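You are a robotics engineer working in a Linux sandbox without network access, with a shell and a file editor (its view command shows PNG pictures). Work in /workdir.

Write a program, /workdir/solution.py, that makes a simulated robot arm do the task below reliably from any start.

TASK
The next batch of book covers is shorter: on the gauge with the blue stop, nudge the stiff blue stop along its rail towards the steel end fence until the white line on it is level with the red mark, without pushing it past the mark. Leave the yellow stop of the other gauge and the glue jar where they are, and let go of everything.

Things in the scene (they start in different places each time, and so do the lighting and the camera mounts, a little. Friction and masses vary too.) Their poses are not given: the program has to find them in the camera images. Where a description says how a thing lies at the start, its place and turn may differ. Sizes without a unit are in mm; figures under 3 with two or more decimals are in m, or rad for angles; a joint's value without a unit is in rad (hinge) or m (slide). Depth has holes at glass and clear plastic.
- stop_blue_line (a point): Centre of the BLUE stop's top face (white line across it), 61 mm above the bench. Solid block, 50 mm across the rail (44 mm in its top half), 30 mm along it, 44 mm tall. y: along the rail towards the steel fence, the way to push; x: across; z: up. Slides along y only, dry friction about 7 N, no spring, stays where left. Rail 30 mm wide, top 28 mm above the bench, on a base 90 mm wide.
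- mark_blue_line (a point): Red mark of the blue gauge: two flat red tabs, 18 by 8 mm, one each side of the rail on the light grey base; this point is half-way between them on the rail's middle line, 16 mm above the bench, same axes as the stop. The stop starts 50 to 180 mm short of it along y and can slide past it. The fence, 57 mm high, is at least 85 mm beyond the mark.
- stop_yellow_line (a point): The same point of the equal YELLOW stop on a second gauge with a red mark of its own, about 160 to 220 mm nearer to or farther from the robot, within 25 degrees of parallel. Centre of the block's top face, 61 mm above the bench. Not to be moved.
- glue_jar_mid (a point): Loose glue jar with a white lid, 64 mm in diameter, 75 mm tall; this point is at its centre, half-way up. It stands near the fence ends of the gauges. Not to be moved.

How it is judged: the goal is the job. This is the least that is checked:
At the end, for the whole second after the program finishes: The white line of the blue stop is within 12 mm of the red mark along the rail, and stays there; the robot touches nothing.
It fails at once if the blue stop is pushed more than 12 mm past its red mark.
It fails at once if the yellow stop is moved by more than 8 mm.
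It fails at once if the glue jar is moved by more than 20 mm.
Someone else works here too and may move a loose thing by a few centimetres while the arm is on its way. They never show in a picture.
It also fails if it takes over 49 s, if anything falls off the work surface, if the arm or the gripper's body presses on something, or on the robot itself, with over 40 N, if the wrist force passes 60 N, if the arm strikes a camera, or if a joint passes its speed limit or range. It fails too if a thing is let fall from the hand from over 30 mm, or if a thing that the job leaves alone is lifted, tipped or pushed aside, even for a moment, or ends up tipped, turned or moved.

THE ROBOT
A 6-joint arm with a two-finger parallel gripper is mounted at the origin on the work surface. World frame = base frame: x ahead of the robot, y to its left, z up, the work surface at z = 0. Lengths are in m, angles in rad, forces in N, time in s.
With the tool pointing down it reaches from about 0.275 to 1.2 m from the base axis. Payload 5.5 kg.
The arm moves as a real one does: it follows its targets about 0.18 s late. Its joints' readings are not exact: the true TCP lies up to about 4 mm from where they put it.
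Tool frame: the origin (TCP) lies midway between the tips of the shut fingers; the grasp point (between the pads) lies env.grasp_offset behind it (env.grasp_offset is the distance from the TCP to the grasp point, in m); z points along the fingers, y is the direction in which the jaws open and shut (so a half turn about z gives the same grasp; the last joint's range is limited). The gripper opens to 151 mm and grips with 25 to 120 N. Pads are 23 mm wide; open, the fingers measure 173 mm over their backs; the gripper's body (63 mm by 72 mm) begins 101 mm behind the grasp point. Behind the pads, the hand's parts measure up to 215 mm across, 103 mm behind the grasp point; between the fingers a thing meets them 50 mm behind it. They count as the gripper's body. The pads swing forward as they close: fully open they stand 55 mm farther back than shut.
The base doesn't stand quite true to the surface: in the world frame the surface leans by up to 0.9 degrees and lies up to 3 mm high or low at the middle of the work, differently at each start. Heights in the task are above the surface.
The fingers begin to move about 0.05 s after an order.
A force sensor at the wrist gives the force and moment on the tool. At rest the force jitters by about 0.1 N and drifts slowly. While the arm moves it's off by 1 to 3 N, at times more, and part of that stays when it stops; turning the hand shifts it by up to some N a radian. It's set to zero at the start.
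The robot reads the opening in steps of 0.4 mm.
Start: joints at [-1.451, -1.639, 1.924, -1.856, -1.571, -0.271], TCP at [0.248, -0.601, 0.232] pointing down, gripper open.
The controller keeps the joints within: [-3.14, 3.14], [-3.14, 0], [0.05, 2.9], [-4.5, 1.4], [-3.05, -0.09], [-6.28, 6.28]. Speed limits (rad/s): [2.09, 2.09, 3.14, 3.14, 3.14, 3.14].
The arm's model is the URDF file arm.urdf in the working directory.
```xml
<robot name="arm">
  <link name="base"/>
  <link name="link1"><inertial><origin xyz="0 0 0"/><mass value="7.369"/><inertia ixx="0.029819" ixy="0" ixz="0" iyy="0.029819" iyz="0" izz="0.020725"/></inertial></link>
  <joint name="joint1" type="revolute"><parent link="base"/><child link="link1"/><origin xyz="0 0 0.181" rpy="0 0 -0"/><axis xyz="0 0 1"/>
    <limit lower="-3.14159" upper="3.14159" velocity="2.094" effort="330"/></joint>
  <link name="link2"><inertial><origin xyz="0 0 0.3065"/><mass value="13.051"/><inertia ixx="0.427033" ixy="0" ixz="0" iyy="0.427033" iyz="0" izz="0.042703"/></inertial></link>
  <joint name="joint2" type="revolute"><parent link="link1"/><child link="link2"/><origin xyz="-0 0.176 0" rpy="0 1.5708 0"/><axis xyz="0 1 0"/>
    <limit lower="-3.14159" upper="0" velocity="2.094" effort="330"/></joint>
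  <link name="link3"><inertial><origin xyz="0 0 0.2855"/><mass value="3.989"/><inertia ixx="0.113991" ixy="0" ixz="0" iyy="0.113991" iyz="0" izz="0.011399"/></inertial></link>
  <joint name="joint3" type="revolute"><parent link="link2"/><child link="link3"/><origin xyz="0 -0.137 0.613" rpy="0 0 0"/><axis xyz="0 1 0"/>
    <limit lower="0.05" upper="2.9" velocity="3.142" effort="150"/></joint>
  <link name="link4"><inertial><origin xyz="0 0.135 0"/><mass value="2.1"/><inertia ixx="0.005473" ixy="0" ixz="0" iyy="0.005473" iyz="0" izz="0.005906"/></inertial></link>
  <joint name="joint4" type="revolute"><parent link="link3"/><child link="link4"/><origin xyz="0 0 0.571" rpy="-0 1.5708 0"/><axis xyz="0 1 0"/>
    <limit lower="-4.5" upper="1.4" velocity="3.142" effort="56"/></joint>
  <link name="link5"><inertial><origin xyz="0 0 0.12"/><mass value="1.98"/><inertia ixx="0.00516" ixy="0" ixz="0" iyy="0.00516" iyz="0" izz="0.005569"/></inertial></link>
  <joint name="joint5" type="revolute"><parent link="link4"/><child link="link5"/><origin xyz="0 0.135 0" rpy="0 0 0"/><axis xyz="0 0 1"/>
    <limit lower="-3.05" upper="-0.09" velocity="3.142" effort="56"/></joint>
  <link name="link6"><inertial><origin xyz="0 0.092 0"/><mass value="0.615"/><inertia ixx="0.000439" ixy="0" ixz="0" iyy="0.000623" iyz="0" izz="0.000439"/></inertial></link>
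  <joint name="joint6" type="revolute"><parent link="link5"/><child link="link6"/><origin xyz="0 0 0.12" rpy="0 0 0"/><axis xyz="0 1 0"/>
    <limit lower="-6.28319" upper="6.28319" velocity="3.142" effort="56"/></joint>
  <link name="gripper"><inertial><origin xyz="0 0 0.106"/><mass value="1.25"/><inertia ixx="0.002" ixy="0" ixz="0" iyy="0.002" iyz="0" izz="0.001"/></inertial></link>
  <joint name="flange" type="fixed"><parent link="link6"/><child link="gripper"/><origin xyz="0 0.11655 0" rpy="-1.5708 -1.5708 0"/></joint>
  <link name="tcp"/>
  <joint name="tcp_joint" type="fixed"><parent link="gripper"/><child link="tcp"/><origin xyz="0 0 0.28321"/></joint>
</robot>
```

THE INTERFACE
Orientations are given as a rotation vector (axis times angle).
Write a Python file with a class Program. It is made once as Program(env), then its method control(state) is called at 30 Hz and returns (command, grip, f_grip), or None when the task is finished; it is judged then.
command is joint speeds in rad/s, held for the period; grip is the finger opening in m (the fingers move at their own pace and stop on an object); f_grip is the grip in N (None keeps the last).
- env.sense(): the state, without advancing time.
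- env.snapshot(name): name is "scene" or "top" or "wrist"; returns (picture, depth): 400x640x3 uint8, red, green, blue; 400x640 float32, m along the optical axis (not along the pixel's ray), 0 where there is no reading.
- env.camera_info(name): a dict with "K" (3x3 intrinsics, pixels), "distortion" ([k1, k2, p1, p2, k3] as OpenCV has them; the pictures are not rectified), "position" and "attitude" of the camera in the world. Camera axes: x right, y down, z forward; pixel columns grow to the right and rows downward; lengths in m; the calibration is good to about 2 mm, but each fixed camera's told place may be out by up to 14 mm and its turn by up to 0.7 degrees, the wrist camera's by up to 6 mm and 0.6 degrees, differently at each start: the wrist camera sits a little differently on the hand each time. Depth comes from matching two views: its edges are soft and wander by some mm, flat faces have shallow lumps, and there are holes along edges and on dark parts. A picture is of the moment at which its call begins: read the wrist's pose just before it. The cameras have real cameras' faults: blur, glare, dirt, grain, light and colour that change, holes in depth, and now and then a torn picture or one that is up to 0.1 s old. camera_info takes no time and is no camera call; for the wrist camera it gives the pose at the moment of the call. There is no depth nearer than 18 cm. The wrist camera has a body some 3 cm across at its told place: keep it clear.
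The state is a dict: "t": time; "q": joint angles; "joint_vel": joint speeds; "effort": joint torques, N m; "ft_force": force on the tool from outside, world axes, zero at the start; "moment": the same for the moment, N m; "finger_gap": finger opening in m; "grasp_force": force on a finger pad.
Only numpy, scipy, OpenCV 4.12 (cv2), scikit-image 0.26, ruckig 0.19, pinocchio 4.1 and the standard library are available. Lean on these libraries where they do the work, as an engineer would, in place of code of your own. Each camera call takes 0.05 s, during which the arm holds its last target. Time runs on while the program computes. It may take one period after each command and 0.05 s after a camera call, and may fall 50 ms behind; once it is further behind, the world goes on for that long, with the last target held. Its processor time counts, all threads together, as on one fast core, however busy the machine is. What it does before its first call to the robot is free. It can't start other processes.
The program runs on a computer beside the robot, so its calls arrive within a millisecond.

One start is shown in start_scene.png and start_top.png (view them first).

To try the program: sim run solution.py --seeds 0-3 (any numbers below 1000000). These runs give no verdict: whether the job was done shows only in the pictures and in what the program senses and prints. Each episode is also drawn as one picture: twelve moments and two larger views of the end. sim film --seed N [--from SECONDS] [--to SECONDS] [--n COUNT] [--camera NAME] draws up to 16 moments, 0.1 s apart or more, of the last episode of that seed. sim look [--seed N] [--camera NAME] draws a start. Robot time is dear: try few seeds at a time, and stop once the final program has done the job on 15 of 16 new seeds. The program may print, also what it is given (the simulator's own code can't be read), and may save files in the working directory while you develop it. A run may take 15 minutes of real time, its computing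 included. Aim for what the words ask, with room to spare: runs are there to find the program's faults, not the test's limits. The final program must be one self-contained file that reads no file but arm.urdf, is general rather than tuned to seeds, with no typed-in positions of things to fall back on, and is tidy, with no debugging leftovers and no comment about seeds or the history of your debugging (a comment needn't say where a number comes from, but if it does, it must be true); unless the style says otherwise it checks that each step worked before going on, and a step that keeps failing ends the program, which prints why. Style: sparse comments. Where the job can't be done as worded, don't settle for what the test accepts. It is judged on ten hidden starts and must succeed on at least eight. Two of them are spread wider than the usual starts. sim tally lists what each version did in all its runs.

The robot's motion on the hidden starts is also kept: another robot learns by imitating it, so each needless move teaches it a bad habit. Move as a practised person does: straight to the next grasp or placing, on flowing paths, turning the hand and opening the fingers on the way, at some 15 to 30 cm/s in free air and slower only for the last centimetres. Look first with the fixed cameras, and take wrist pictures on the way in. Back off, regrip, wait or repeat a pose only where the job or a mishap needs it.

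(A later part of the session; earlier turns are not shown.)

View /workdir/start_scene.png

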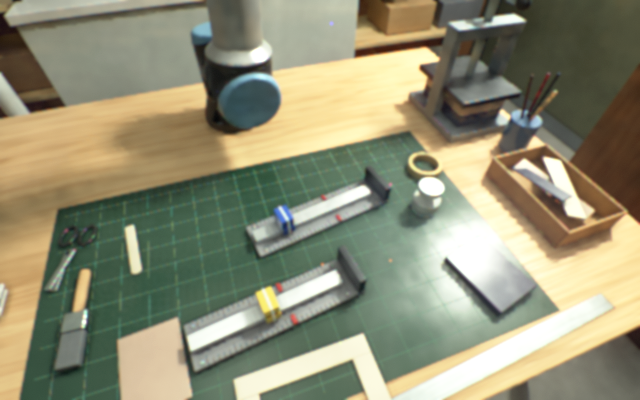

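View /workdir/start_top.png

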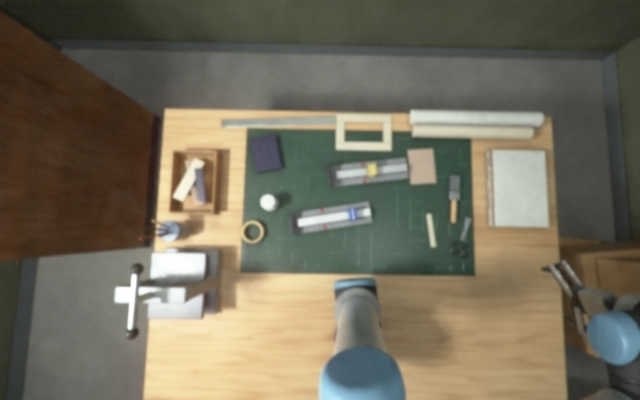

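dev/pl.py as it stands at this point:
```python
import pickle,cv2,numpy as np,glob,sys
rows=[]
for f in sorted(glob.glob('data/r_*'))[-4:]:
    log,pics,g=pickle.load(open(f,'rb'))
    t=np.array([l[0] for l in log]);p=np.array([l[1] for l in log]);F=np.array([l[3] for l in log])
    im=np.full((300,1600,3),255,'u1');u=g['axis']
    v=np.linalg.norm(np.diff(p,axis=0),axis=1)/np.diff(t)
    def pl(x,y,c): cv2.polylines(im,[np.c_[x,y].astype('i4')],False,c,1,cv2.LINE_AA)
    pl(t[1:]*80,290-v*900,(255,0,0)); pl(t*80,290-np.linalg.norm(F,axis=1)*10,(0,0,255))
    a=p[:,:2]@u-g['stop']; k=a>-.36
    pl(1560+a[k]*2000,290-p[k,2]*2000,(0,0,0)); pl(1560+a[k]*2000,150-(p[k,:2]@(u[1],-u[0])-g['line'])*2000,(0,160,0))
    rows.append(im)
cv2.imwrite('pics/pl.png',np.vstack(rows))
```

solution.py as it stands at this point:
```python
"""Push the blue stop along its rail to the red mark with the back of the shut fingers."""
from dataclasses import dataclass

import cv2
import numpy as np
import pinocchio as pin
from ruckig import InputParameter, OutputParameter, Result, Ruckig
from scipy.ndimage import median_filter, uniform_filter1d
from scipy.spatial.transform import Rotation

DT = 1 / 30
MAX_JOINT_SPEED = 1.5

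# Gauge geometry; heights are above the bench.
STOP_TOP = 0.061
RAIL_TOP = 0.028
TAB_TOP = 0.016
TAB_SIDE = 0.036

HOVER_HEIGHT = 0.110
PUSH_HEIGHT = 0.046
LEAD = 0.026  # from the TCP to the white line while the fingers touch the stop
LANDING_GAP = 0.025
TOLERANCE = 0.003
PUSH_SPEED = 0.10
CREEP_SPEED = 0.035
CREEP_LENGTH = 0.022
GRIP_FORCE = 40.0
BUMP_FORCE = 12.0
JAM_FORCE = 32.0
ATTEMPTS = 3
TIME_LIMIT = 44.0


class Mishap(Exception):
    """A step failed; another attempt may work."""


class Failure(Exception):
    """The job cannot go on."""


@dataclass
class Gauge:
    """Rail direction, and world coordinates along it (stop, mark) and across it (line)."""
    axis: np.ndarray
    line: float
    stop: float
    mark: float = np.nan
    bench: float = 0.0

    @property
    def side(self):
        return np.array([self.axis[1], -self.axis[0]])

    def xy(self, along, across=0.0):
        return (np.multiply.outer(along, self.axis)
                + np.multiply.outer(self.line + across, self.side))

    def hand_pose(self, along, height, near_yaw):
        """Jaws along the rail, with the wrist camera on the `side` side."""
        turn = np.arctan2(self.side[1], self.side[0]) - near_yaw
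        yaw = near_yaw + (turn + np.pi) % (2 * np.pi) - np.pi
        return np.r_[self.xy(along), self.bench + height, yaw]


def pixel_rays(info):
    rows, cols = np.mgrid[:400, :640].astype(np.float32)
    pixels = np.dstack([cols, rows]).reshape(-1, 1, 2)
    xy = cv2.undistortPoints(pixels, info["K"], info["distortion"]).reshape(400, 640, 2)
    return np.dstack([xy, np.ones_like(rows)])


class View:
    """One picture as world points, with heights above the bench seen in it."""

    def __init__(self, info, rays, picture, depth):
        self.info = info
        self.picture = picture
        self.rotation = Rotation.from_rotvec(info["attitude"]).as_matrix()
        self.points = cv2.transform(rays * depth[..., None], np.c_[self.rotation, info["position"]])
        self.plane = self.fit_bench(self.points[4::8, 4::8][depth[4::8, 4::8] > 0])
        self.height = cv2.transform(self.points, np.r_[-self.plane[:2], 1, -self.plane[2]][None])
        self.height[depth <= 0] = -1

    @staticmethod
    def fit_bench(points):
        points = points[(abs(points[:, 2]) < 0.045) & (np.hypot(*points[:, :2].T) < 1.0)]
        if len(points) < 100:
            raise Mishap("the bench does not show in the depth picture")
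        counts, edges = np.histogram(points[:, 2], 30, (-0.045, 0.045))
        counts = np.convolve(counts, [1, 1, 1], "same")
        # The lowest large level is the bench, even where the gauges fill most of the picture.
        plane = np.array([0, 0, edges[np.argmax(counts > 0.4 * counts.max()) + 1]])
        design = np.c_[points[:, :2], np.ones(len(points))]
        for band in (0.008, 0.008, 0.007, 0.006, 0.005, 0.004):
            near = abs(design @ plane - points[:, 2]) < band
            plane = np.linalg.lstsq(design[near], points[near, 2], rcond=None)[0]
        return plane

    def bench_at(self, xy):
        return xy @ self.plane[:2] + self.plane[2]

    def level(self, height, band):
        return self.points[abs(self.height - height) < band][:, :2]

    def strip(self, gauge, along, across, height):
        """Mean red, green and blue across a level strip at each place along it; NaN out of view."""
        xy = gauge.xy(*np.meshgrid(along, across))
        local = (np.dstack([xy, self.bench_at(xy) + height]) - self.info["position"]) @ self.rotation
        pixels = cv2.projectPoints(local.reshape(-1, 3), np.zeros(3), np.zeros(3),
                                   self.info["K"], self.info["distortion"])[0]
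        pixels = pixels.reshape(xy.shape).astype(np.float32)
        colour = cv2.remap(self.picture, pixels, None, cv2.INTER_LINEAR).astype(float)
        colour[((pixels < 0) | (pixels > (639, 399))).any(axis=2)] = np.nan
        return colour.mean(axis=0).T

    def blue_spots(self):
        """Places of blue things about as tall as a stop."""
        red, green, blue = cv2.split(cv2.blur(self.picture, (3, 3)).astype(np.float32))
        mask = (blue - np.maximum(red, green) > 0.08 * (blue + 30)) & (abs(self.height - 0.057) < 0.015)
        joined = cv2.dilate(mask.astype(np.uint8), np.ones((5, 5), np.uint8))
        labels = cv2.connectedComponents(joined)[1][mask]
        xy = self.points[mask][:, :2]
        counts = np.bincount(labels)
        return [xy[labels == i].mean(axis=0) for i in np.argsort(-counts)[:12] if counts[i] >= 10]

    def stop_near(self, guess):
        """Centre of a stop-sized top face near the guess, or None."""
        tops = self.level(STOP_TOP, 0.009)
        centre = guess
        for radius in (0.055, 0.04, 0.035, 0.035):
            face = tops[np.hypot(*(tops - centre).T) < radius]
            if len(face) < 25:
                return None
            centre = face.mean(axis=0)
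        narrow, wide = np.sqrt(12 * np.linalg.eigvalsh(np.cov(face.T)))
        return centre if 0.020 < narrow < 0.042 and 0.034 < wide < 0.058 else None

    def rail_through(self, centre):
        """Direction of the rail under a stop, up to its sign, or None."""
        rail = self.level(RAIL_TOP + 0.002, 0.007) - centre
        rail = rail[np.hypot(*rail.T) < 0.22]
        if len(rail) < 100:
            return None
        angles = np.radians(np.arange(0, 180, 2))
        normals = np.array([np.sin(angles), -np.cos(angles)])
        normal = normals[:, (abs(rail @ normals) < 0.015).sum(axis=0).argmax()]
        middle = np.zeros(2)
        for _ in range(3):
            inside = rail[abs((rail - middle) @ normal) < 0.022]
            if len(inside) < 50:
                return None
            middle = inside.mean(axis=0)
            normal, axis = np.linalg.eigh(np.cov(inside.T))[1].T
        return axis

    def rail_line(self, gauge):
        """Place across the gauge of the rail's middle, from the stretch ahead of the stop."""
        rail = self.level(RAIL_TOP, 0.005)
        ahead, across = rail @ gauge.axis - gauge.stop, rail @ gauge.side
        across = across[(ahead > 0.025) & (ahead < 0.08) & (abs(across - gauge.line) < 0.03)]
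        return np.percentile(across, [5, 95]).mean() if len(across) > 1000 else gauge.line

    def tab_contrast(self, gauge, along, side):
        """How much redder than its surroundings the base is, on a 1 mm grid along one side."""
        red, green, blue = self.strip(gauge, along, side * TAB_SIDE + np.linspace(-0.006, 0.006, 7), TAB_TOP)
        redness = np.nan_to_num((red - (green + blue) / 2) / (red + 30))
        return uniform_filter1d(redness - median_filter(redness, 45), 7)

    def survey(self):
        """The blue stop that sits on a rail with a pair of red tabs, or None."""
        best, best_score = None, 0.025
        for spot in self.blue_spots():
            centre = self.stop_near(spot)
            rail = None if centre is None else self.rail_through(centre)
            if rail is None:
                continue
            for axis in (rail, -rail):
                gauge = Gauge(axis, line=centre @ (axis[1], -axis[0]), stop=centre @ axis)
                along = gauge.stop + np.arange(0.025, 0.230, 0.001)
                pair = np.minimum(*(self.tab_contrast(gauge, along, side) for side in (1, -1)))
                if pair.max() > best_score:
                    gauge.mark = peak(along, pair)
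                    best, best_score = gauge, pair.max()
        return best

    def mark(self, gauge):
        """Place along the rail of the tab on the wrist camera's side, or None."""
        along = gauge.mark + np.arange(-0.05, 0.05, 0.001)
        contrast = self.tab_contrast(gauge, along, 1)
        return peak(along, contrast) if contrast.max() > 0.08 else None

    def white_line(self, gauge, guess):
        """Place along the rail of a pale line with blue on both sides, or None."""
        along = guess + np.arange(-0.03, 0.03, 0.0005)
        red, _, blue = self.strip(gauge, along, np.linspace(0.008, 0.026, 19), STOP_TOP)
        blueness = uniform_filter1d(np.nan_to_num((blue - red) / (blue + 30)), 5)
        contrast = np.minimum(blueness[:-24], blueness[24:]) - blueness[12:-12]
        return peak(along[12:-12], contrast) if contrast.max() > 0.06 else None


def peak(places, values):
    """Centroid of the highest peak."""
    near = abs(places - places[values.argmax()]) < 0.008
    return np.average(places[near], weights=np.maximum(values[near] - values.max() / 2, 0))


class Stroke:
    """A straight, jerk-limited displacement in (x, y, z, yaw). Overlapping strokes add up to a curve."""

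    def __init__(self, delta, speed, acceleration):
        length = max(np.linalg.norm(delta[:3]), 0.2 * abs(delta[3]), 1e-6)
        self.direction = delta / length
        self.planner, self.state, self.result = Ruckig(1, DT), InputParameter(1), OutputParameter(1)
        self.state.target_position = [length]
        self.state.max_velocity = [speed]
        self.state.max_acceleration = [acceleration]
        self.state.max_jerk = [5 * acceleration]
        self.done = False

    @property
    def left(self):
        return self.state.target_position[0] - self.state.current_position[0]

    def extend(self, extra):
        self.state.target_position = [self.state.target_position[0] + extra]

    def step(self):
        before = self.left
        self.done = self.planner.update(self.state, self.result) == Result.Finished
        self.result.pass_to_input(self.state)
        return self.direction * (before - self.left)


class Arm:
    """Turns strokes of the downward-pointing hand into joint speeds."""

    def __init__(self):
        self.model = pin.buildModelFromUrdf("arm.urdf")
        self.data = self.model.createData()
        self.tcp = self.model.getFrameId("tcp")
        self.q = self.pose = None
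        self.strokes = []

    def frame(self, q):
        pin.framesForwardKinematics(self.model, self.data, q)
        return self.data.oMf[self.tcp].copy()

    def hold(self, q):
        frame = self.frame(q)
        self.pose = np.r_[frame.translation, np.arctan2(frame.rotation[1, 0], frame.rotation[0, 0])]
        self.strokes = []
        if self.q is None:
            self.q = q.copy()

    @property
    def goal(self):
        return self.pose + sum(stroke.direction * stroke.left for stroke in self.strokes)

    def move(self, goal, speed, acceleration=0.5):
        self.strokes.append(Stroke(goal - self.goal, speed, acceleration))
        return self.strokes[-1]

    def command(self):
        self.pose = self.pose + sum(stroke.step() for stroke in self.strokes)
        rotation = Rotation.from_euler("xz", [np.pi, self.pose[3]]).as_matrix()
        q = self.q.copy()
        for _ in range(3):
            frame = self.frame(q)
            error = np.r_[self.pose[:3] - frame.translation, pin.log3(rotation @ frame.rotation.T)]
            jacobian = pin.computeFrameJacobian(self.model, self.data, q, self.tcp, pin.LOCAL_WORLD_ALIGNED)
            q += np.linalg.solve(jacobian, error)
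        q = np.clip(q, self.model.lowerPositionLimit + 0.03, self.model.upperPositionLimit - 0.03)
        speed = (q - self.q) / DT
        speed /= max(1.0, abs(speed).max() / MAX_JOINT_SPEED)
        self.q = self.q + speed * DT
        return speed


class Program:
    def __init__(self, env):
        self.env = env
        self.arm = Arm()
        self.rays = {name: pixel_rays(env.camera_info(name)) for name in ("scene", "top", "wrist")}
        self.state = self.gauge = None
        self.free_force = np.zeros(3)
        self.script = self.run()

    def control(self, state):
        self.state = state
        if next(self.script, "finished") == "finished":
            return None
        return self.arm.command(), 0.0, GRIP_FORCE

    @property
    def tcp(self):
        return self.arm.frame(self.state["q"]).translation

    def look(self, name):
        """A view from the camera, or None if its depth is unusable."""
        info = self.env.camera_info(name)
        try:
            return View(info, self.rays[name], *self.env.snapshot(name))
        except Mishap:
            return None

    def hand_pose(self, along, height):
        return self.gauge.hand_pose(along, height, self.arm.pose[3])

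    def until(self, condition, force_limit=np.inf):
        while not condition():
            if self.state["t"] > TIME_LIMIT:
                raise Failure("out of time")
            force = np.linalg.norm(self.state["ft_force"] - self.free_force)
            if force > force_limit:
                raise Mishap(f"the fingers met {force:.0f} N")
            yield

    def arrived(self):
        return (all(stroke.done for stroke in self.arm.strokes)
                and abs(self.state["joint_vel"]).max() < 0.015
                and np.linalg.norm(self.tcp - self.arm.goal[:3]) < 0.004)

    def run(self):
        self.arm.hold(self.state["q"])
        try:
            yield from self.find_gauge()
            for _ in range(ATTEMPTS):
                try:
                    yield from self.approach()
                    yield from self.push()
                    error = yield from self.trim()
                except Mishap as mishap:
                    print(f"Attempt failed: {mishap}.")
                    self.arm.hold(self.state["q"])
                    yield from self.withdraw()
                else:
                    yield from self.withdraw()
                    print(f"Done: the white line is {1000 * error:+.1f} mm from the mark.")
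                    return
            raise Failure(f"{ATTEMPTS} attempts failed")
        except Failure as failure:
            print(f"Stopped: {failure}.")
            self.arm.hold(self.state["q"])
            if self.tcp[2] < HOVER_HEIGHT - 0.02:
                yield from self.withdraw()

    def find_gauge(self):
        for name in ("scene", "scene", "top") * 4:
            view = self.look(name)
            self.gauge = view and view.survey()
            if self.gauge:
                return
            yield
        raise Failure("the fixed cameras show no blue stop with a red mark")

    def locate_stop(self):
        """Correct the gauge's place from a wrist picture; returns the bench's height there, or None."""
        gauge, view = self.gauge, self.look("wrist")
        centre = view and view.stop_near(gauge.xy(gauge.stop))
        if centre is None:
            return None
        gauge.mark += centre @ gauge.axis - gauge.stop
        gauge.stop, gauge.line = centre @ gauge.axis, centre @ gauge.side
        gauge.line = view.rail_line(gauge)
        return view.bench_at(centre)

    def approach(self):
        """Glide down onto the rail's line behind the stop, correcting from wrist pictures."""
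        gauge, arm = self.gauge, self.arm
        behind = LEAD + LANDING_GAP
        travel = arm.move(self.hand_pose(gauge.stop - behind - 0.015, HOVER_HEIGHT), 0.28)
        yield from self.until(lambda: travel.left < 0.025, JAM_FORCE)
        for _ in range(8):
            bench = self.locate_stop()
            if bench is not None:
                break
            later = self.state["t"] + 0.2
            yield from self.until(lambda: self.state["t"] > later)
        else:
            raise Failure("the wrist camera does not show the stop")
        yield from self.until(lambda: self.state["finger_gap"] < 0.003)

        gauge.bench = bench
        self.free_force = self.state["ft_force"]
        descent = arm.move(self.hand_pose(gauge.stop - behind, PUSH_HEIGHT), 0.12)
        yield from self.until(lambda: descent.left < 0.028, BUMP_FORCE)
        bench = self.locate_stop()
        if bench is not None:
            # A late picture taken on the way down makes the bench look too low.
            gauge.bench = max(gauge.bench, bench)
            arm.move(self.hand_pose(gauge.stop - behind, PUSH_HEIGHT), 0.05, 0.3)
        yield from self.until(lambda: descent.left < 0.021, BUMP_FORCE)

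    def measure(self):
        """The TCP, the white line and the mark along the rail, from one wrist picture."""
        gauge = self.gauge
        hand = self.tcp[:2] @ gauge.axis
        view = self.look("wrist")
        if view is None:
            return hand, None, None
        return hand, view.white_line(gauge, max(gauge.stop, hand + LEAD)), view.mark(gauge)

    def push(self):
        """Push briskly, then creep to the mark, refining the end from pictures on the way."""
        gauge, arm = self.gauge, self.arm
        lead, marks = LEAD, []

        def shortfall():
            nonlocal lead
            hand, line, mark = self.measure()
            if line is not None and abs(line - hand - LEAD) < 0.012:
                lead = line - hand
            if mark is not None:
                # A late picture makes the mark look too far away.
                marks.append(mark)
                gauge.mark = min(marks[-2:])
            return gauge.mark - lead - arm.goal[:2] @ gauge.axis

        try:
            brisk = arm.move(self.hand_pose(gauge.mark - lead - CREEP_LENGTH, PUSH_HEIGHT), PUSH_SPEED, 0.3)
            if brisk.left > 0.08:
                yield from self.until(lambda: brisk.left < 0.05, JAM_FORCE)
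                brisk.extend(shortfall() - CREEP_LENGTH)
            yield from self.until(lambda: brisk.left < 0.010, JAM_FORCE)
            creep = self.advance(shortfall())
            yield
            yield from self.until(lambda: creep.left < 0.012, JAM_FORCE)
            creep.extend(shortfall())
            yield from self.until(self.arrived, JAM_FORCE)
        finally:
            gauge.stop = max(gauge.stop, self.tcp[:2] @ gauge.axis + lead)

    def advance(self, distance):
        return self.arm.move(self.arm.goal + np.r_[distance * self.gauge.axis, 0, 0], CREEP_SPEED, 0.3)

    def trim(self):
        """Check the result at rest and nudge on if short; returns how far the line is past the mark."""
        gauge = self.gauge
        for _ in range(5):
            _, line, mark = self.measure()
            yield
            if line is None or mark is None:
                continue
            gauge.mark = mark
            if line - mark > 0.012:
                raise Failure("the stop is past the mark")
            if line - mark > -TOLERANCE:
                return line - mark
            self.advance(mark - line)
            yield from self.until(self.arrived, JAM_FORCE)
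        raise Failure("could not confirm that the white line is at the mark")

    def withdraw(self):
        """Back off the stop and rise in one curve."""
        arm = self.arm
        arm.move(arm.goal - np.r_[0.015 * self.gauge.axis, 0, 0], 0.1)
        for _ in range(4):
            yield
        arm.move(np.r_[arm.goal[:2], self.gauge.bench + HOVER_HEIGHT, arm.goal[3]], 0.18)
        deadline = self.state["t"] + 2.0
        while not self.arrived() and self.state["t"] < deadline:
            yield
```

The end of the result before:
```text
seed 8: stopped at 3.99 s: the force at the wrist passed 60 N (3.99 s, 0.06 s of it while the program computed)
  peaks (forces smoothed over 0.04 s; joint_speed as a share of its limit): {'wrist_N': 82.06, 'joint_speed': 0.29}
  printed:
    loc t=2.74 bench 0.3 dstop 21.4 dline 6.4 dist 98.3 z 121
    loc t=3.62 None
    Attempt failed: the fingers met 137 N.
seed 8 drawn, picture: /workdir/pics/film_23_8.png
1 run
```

```bash
cd /workdir; sed -i 's/b-0.028/b-0.021/' dev/fault.py; sim run dev/fault.py --seeds 8
```

```text
seed 8: ran (8.65 s)
  peaks (forces smoothed over 0.04 s; joint_speed as a share of its limit): {'wrist_N': 21.25, 'joint_speed': 0.29}
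  printed:
    loc t=2.68 bench 3.9 dstop 4.1 dline -1.9 dist 97.4 z 122
    loc t=3.43 bench 4.1 dstop 2.3 dline 0.6 dist 97.4 z 74
    meas t=4.35 lead 29.1 dmark 1.5 left 85.6 [ -0.6 -12.7   4.5]
    meas t=4.80 lead 29.0 dmark 0.6 left 46.8 [ -4.8 -15.   10.6]
    meas t=5.32 lead 29.0 dmark 0.7 left 19.2 [ -5.6 -15.2  12.3]
    meas t=6.00 lead 28.9 dmark 0.1 left 2.1 [ -4.8 -15.3  12.6]
    Done: the white line is -2.1 mm from the mark.
seed 8 drawn, picture: /workdir/pics/film_24_8.png
1 run
```

```bash
cd /workdir; python3 - <<'E'
s=open('solution.py').read()
def r(a,b):
    global s
    assert a in s,a
    s=s.replace(a,b)
r('LANDING_GAP = 0.025','LANDING_GAP = 0.040  # room for camera error and for a late picture taken at speed')
r('behind - 0.015, HOVER','behind - 0.005, HOVER')
r('travel.left < 0.025','travel.left < 0.018')
r('descent.left < 0.028','descent.left < 0.034')
r('descent.left < 0.021','descent.left < 0.026')
r('''            if brisk.left > 0.08:
                yield from self.until(lambda: brisk.left < 0.05, JAM_FORCE)
                brisk.extend(shortfall() - CREEP_LENGTH)
''','''            yield from self.until(lambda: brisk.left < 0.05, JAM_FORCE)
            brisk.extend(shortfall() - CREEP_LENGTH)
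            yield
''')
open('solution.py','w').write(s)
E
cat solution.py dev/wrap.py > dev/dbg.py; cat dev/dbg.py > dev/fault.py; cat >> dev/fault.py <<'E'

_Q=Program
class Program(_Q):
    n=0; m=0
    def locate_stop(s):
        s.n+=1
        if s.n==2: return None
        b=super().locate_stop()
        if s.n==1: s.gauge.stop+=.02; s.gauge.mark+=.02
        return b
    def measure(s):
        s.m+=1
        if s.m==2: raise Mishap('injected')
        return super().measure()
E
sim run dev/fault.py --seeds 6; sim run dev/dbg.py --seeds 9-11;  python3 dev/pl.py
```

View /workdir/pics/pl.png

```text
seed 6: ran (11.35 s, 0.07 s of it while the program computed)
  peaks (forces smoothed over 0.04 s; joint_speed as a share of its limit): {'wrist_N': 9.28, 'joint_speed': 0.26}
  printed:
    loc t=2.78 bench 8.3 dstop -4.4 dline -7.3 dist 65.3 z 119
    meas t=3.97 lead 30.1 dmark -18.5 left 65.3 [-1.6  0.  -0.1]
    Attempt failed: injected.
    loc t=5.78 bench 8.4 dstop -2.3 dline 1.4 dist 46.1 z 118
    loc t=6.33 bench 5.2 dstop -0.8 dline -0.0 dist 46.1 z 103
    meas t=6.88 lead 61.4 dmark 2.7 left 47.6 [-1.7 -0.9 -0.4]
    meas t=7.43 lead 25.7 dmark 5.2 left 48.1 [-1.1 -7.7 -2.7]
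    meas t=7.95 lead 23.2 dmark 0.5 left 21.5 [ 0.5 -8.2 -3.5]
    meas t=8.67 lead 23.3 dmark 0.0 left 1.3 [ 2.1 -7.4 -4.4]
    Done: the white line is -1.3 mm from the mark.
seed 6 drawn, picture: /workdir/pics/film_25_6.png
1 run
seed 9: ran (9.02 s)
  peaks (forces smoothed over 0.04 s; joint_speed as a share of its limit): {'wrist_N': 12.11, 'joint_speed': 0.27}
  printed:
    loc t=3.05 bench 3.0 dstop -7.2 dline 7.1 dist 101.4 z 118
    loc t=3.57 bench 2.9 dstop 0.9 dline 1.2 dist 101.4 z 98
    meas t=4.65 lead 22.3 dmark -0.8 left 92.0 [ 1.6 -7.4 -3.6]
    meas t=5.17 lead 22.2 dmark 0.5 left 46.3 [ 4.1 -7.  -6.4]
    meas t=5.68 lead 22.2 dmark 0.5 left 18.4 [ 4.4 -6.7 -5.7]
    meas t=6.33 lead 22.2 dmark 0.0 left 1.3 [ 4.4 -5.6 -5.9]
    Done: the white line is -1.3 mm from the mark.
seed 10: ran (8.38 s, 0.07 s of it while the program computed)
  peaks (forces smoothed over 0.04 s; joint_speed as a share of its limit): {'wrist_N': 11.64, 'joint_speed': 0.24}
  printed:
    loc t=2.32 bench -0.1 dstop -8.1 dline -5.6 dist 119.0 z 121
    loc t=2.87 bench -0.3 dstop 0.4 dline 0.4 dist 119.0 z 95
    meas t=4.15 lead 29.3 dmark 1.8 left 85.4 [-3.6 -8.6  1. ]
    meas t=4.60 lead 29.3 dmark 0.3 left 45.9 [-5.6 -9.2  5.5]
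    meas t=5.12 lead 29.3 dmark 2.6 left 20.5 [-5.4 -8.   5. ]
    meas t=5.73 lead 29.3 dmark 0.6 left 2.1 [-4.8 -7.2  5.8]
    Done: the white line is -2.1 mm from the mark.
seed 11: ran (7.97 s, 0.06 s of it while the program computed)
  peaks (forces smoothed over 0.04 s; joint_speed as a share of its limit): {'wrist_N': 11.81, 'joint_speed': 0.22}
  printed:
    loc t=2.04 bench -2.6 dstop 3.9 dline -2.6 dist 90.1 z 123
    loc t=2.59 bench -2.2 dstop 0.4 dline 0.9 dist 90.1 z 95
    meas t=3.58 lead 24.5 dmark 1.0 left 89.5 [ 0.4 -0.5  0.2]
    meas t=4.06 lead 22.4 dmark 0.5 left 49.6 [ 3.7 -8.9 -6.9]
    meas t=4.61 lead 22.4 dmark 0.3 left 19.1 [ 4.4 -8.1 -5.1]
    meas t=5.29 lead 22.5 dmark -0.1 left 1.1 [ 5.3 -7.7 -4.5]
    Done: the white line is -1.1 mm from the mark.
seed 9 drawn, picture: /workdir/pics/film_28_9.png
seed 10 drawn, picture: /workdir/pics/film_28_10.png
seed 11 drawn, picture: /workdir/pics/film_28_11.png
3 run
```

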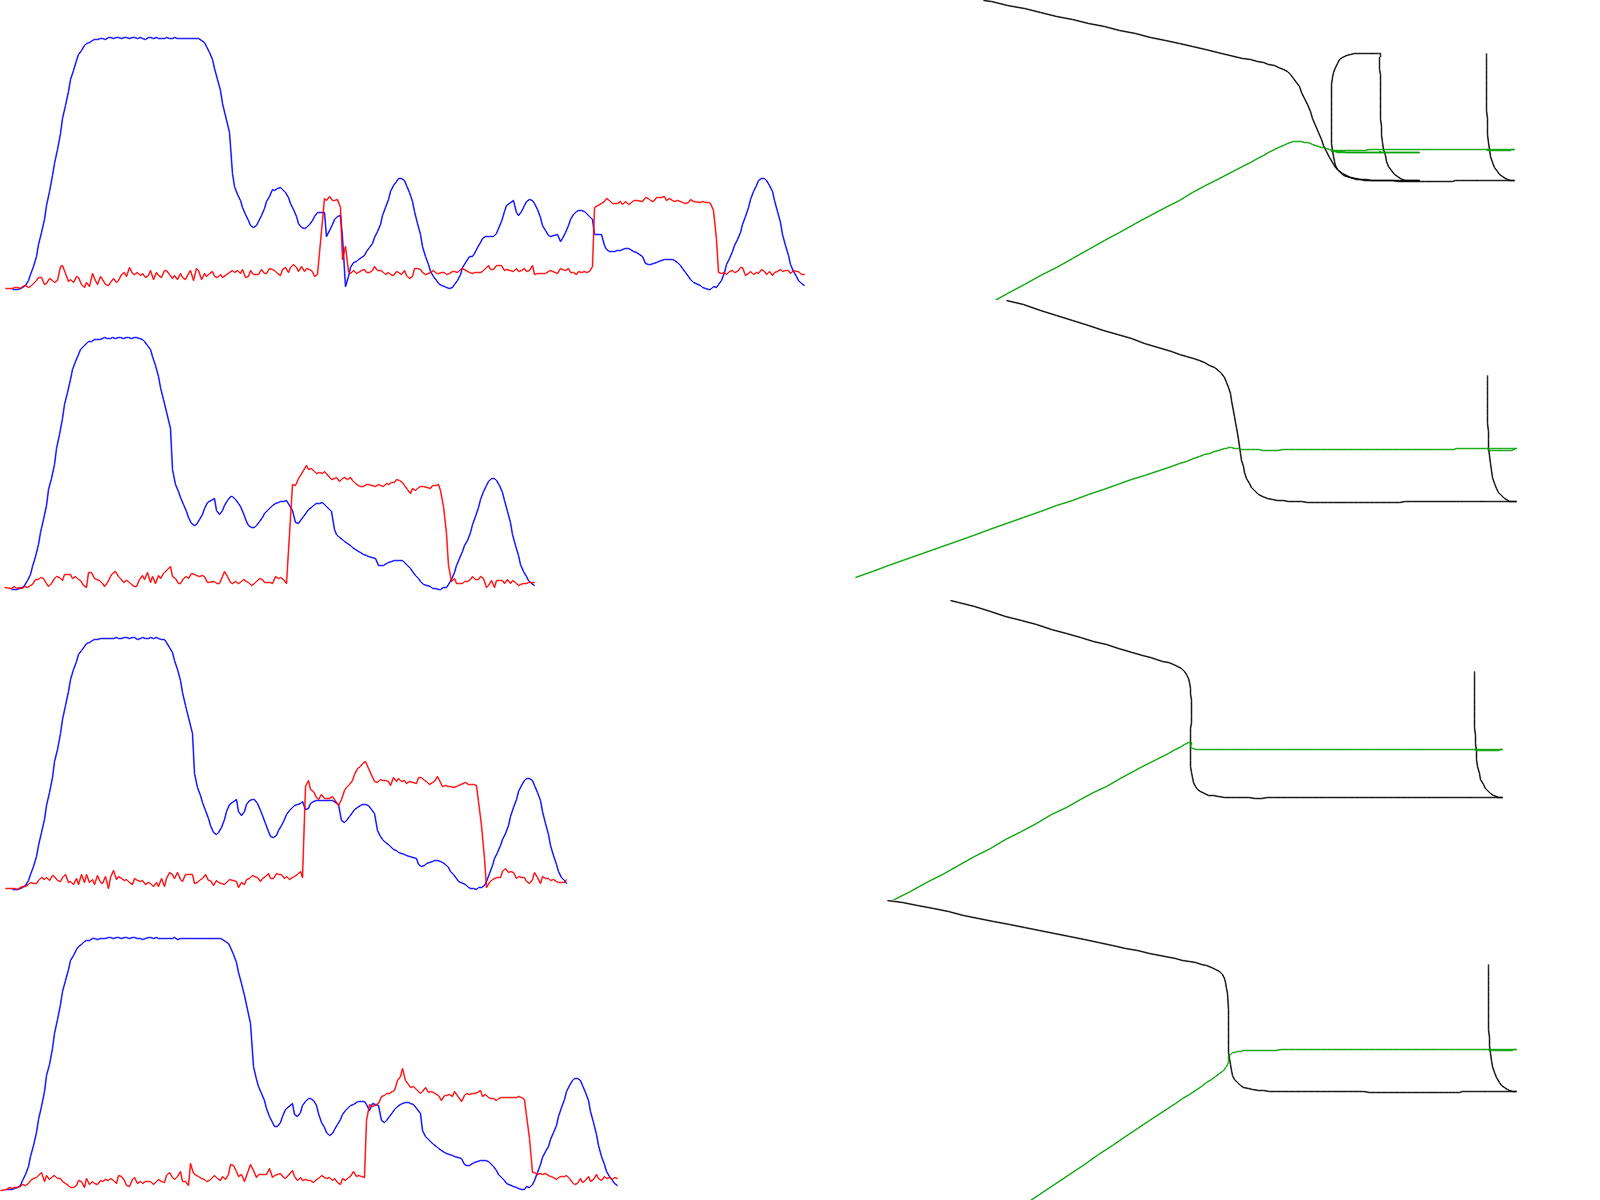

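```bash
cd /workdir; sim run solution.py --seeds 100-107 | grep -v drawn
```

```text
seed 100: ran (9.13 s, 0.05 s of it while the program computed)
  peaks (forces smoothed over 0.04 s; joint_speed as a share of its limit): {'wrist_N': 11.83, 'joint_speed': 0.29}
  printed:
    Done: the white line is -1.4 mm from the mark.
seed 101: ran (8.87 s, 0.05 s of it while the program computed)
  peaks (forces smoothed over 0.04 s; joint_speed as a share of its limit): {'wrist_N': 11.41, 'joint_speed': 0.22}
  printed:
    Done: the white line is -1.5 mm from the mark.
seed 102: ran (8.1 s, 0.05 s of it while the program computed)
  peaks (forces smoothed over 0.04 s; joint_speed as a share of its limit): {'wrist_N': 9.94, 'joint_speed': 0.26}
  printed:
    Done: the white line is -1.5 mm from the mark.
seed 103: ran (8.5 s, 0.05 s of it while the program computed)
  peaks (forces smoothed over 0.04 s; joint_speed as a share of its limit): {'wrist_N': 12.05, 'joint_speed': 0.21}
  printed:
    Done: the white line is -1.8 mm from the mark.
seed 104: ran (8.61 s, 0.06 s of it while the program computed)
  peaks (forces smoothed over 0.04 s; joint_speed as a share of its limit): {'wrist_N': 8.54, 'joint_speed': 0.29}
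  printed:
    Done: the white line is -1.8 mm from the mark.
seed 105: ran (8.6 s, 0.05 s of it while the program computed)
  peaks (forces smoothed over 0.04 s; joint_speed as a share of its limit): {'wrist_N': 11.68, 'joint_speed': 0.26}
  printed:
    Done: the white line is -1.3 mm from the mark.
seed 106: ran (9.07 s, 0.05 s of it while the program computed)
  peaks (forces smoothed over 0.04 s; joint_speed as a share of its limit): {'wrist_N': 11.26, 'joint_speed': 0.24}
  printed:
    Done: the white line is -1.6 mm from the mark.
seed 107: ran (8.4 s, 0.05 s of it while the program computed)
  peaks (forces smoothed over 0.04 s; joint_speed as a share of its limit): {'wrist_N': 11.62, 'joint_speed': 0.28}
  printed:
    Done: the white line is -1.2 mm from the mark.
8 run
```

```bash
cd /workdir; sim run solution.py --seeds 108-115 | grep -v drawn; python3 - <<'E'
import cv2,glob,numpy as np
W=[];S=[]
for s in range(100,116):
    im=cv2.imread(glob.glob(f'pics/film_*_{s}.png')[0])
    W.append(cv2.resize(im[675:1050,:600],(480,300)))
    S.append(np.hstack([im[60:225,50:290],im[510:675,950:1190]]))
cv2.imwrite('pics/ends.png',np.vstack([np.hstack(W[i*4:i*4+4]) for i in range(4)]))
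cv2.imwrite('pics/ba.png',cv2.resize(np.vstack([np.hstack(S[i*3:i*3+3]) for i in range(5)]+[np.hstack([S[15],S[15]*0,S[15]*0])]),None,fx=1.35,fy=1.35))
E
sim tally solution.py
```

View /workdir/pics/ends.png

View /workdir/pics/ba.png

```text
seed 108: ran (8.43 s, 0.05 s of it while the program computed)
  peaks (forces smoothed over 0.04 s; joint_speed as a share of its limit): {'wrist_N': 9.97, 'joint_speed': 0.23}
  printed:
    Done: the white line is -1.7 mm from the mark.
seed 109: ran (9.21 s, 0.06 s of it while the program computed)
  peaks (forces smoothed over 0.04 s; joint_speed as a share of its limit): {'wrist_N': 11.36, 'joint_speed': 0.27}
  printed:
    Done: the white line is -1.2 mm from the mark.
seed 110: ran (9.14 s, 0.06 s of it while the program computed)
  peaks (forces smoothed over 0.04 s; joint_speed as a share of its limit): {'wrist_N': 10.68, 'joint_speed': 0.25}
  printed:
    Done: the white line is -1.2 mm from the mark.
seed 111: ran (8.11 s, 0.06 s of it while the program computed)
  peaks (forces smoothed over 0.04 s; joint_speed as a share of its limit): {'wrist_N': 12.8, 'joint_speed': 0.24}
  printed:
    Done: the white line is -1.2 mm from the mark.
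seed 112: ran (8.34 s, 0.06 s of it while the program computed)
  peaks (forces smoothed over 0.04 s; joint_speed as a share of its limit): {'wrist_N': 11.67, 'joint_speed': 0.24}
  printed:
    Done: the white line is -1.2 mm from the mark.
seed 113: ran (8.01 s, 0.06 s of it while the program computed)
  peaks (forces smoothed over 0.04 s; joint_speed as a share of its limit): {'wrist_N': 11.52, 'joint_speed': 0.22}
  printed:
    Done: the white line is -1.8 mm from the mark.
seed 114: ran (8.44 s, 0.06 s of it while the program computed)
  peaks (forces smoothed over 0.04 s; joint_speed as a share of its limit): {'wrist_N': 11.68, 'joint_speed': 0.27}
  printed:
    Done: the white line is -1.0 mm from the mark.
seed 115: ran (8.37 s, 0.06 s of it while the program computed)
  peaks (forces smoothed over 0.04 s; joint_speed as a share of its limit): {'wrist_N': 11.94, 'joint_speed': 0.22}
  printed:
    Done: the white line is -1.6 mm from the mark.
8 run
version 1, dev/grab.py: 1 runs, on seeds 0; peak wrist force 0 N, highest fall 0 mm, largest shift of a thing to be left alone 0 mm
version 2, dev/grab.py: 11 runs, on seeds 1-11; peak wrist force 0 N, highest fall 0 mm, largest shift of a thing to be left alone 0 mm
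version 3, dev/proto.py: 2 runs, on seeds 0-1; peak wrist force 12 N, highest fall 0 mm, largest shift of a thing to be left alone 0 mm
version 4, dev/dbg.py: 4 runs, on seeds 0-3; peak wrist force 12 N, highest fall 0 mm, largest shift of a thing to be left alone 0 mm
version 5, dev/dbg.py: 4 runs, on seeds 4-7; peak wrist force 12 N, highest fall 0 mm, largest shift of a thing to be left alone 0 mm
version 6, dev/fault.py: 1 runs, on seeds 8; peak wrist force 82 N, highest fall 0 mm, largest shift of a thing to be left alone 0 mm
version 7, dev/fault.py: 1 runs, on seeds 8; peak wrist force 21 N, highest fall 0 mm, largest shift of a thing to be left alone 0 mm
version 8, dev/fault.py: 1 runs, on seeds 6; peak wrist force 9 N, highest fall 0 mm, largest shift of a thing to be left alone 0 mm
version 9, dev/dbg.py: 3 runs, on seeds 9-11; peak wrist force 12 N, highest fall 0 mm, largest shift of a thing to be left alone 0 mm
version 10, solution.py as it stands: 16 runs, on seeds 100-115; peak wrist force 13 N, highest fall 0 mm, largest shift of a thing to be left alone 0 mm
```

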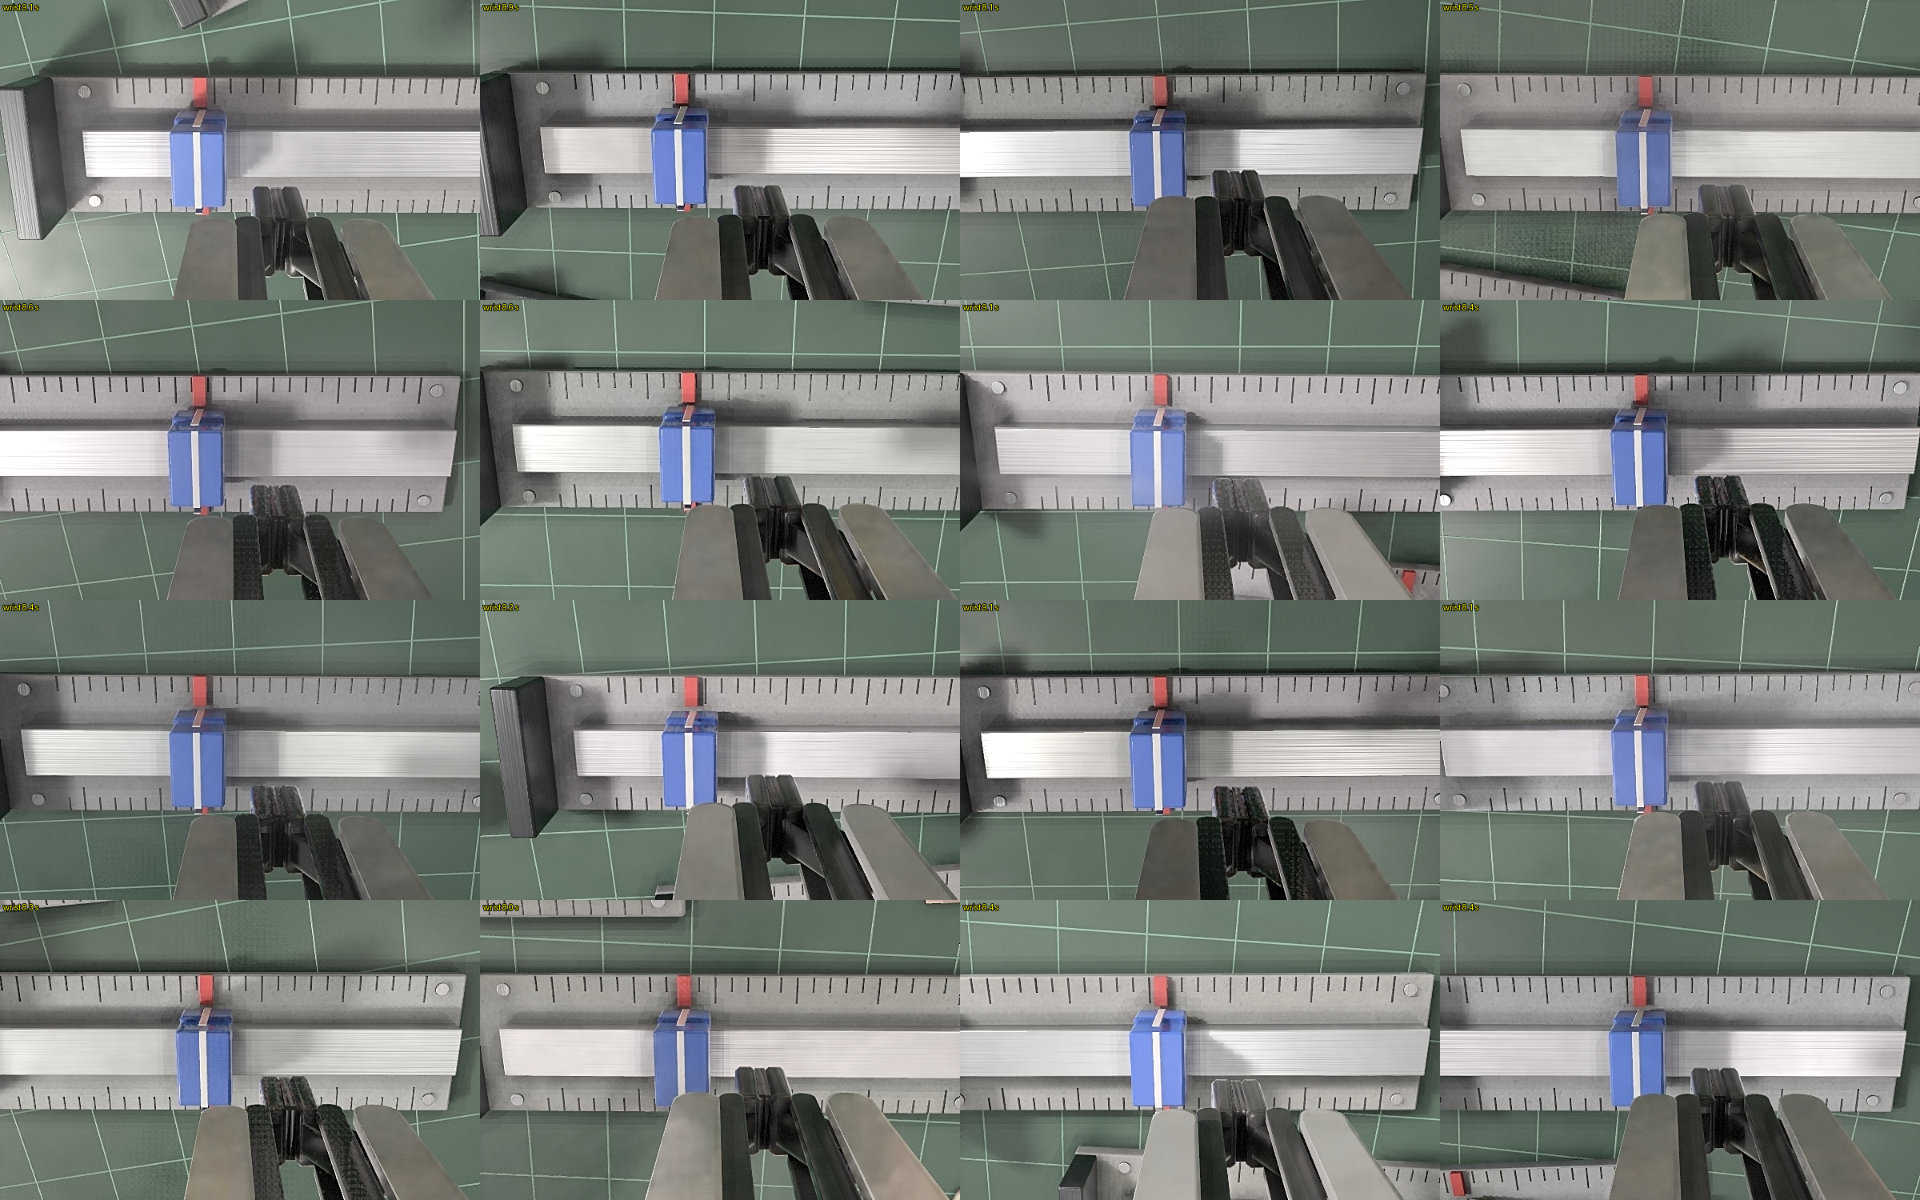

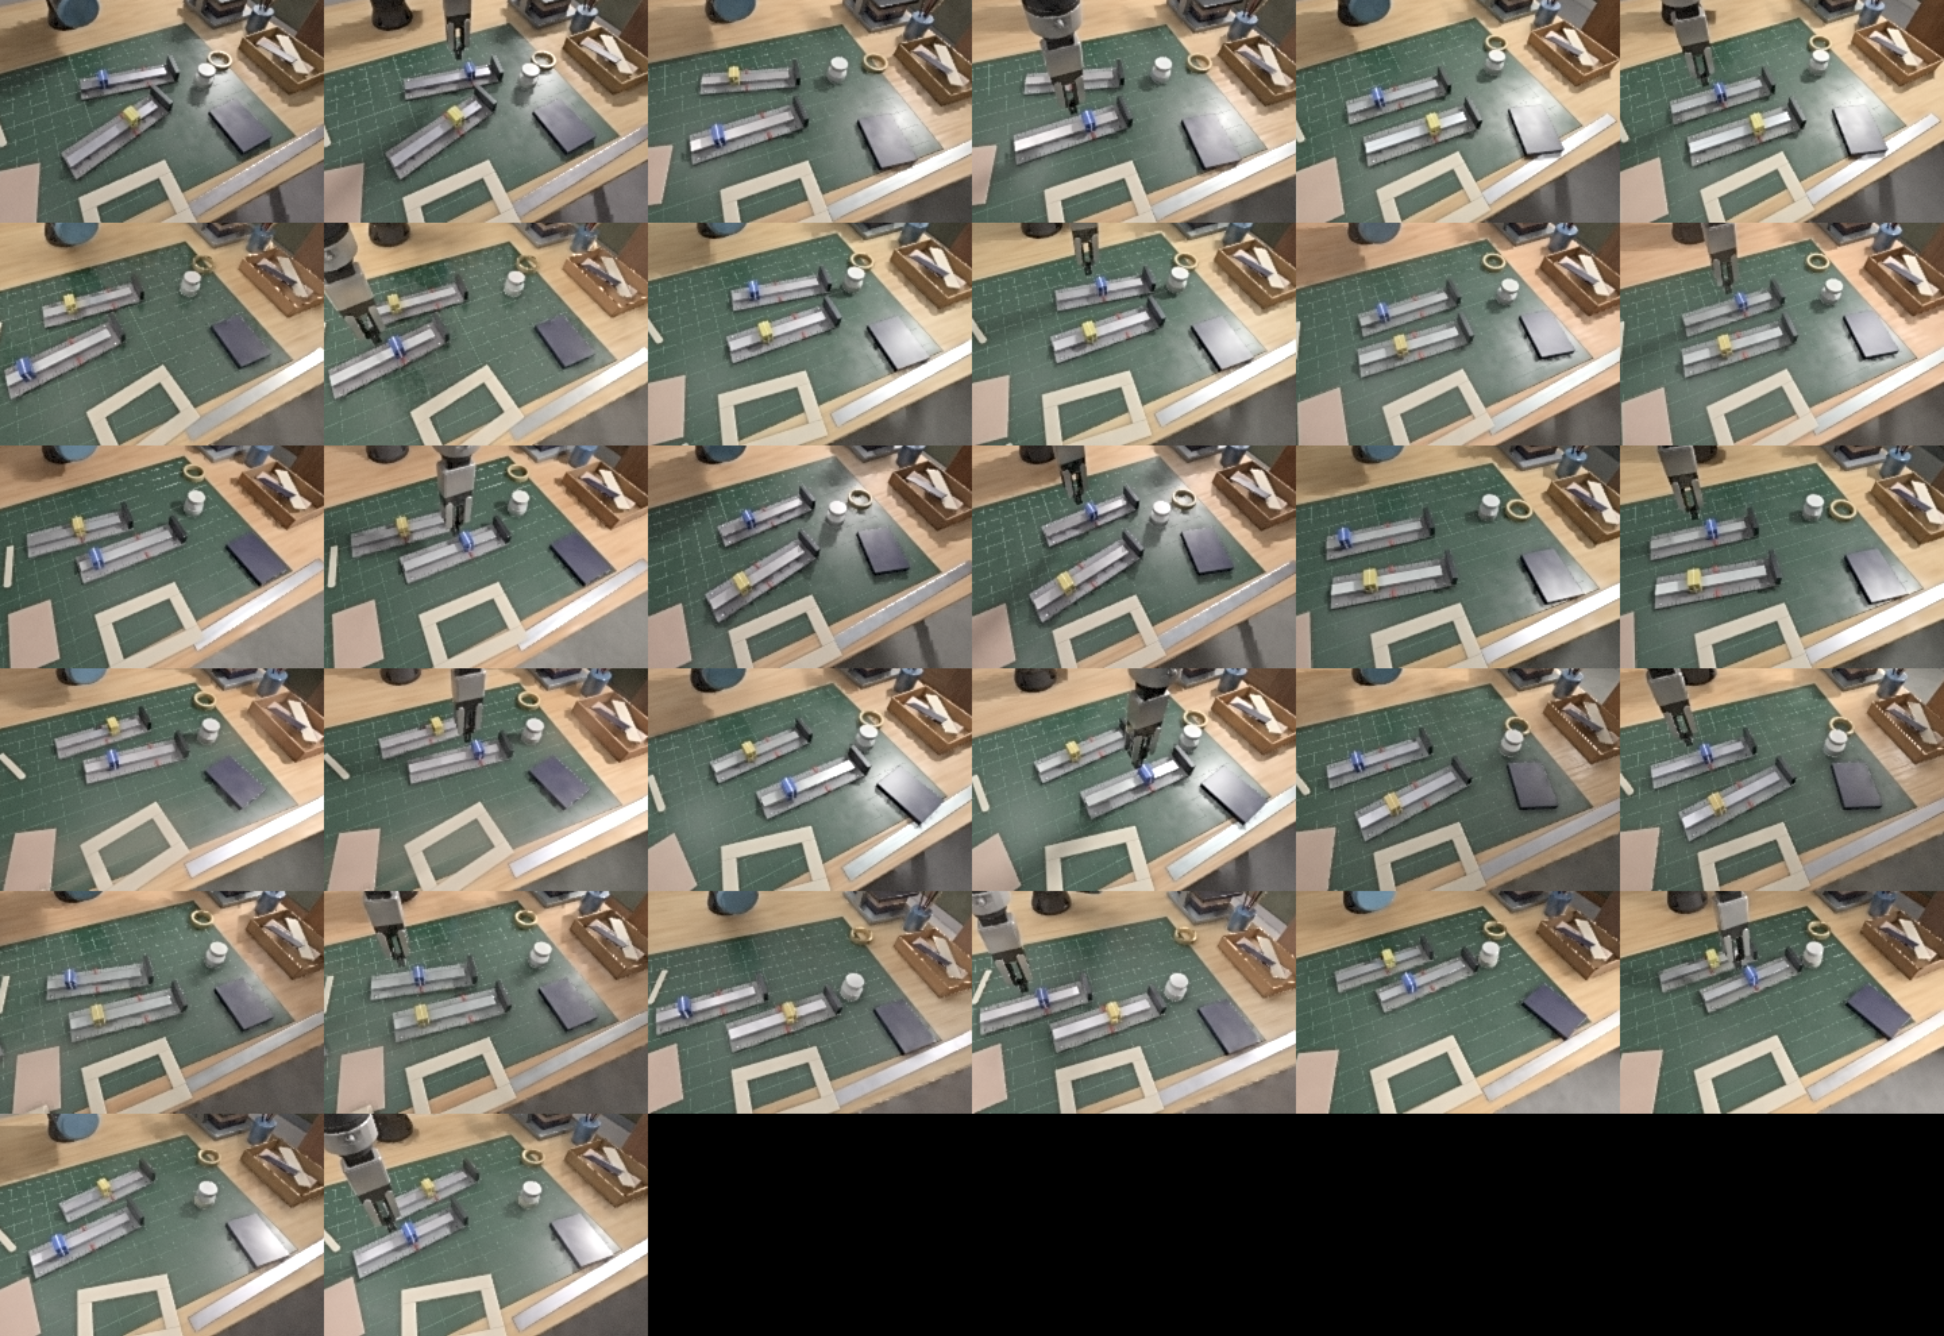

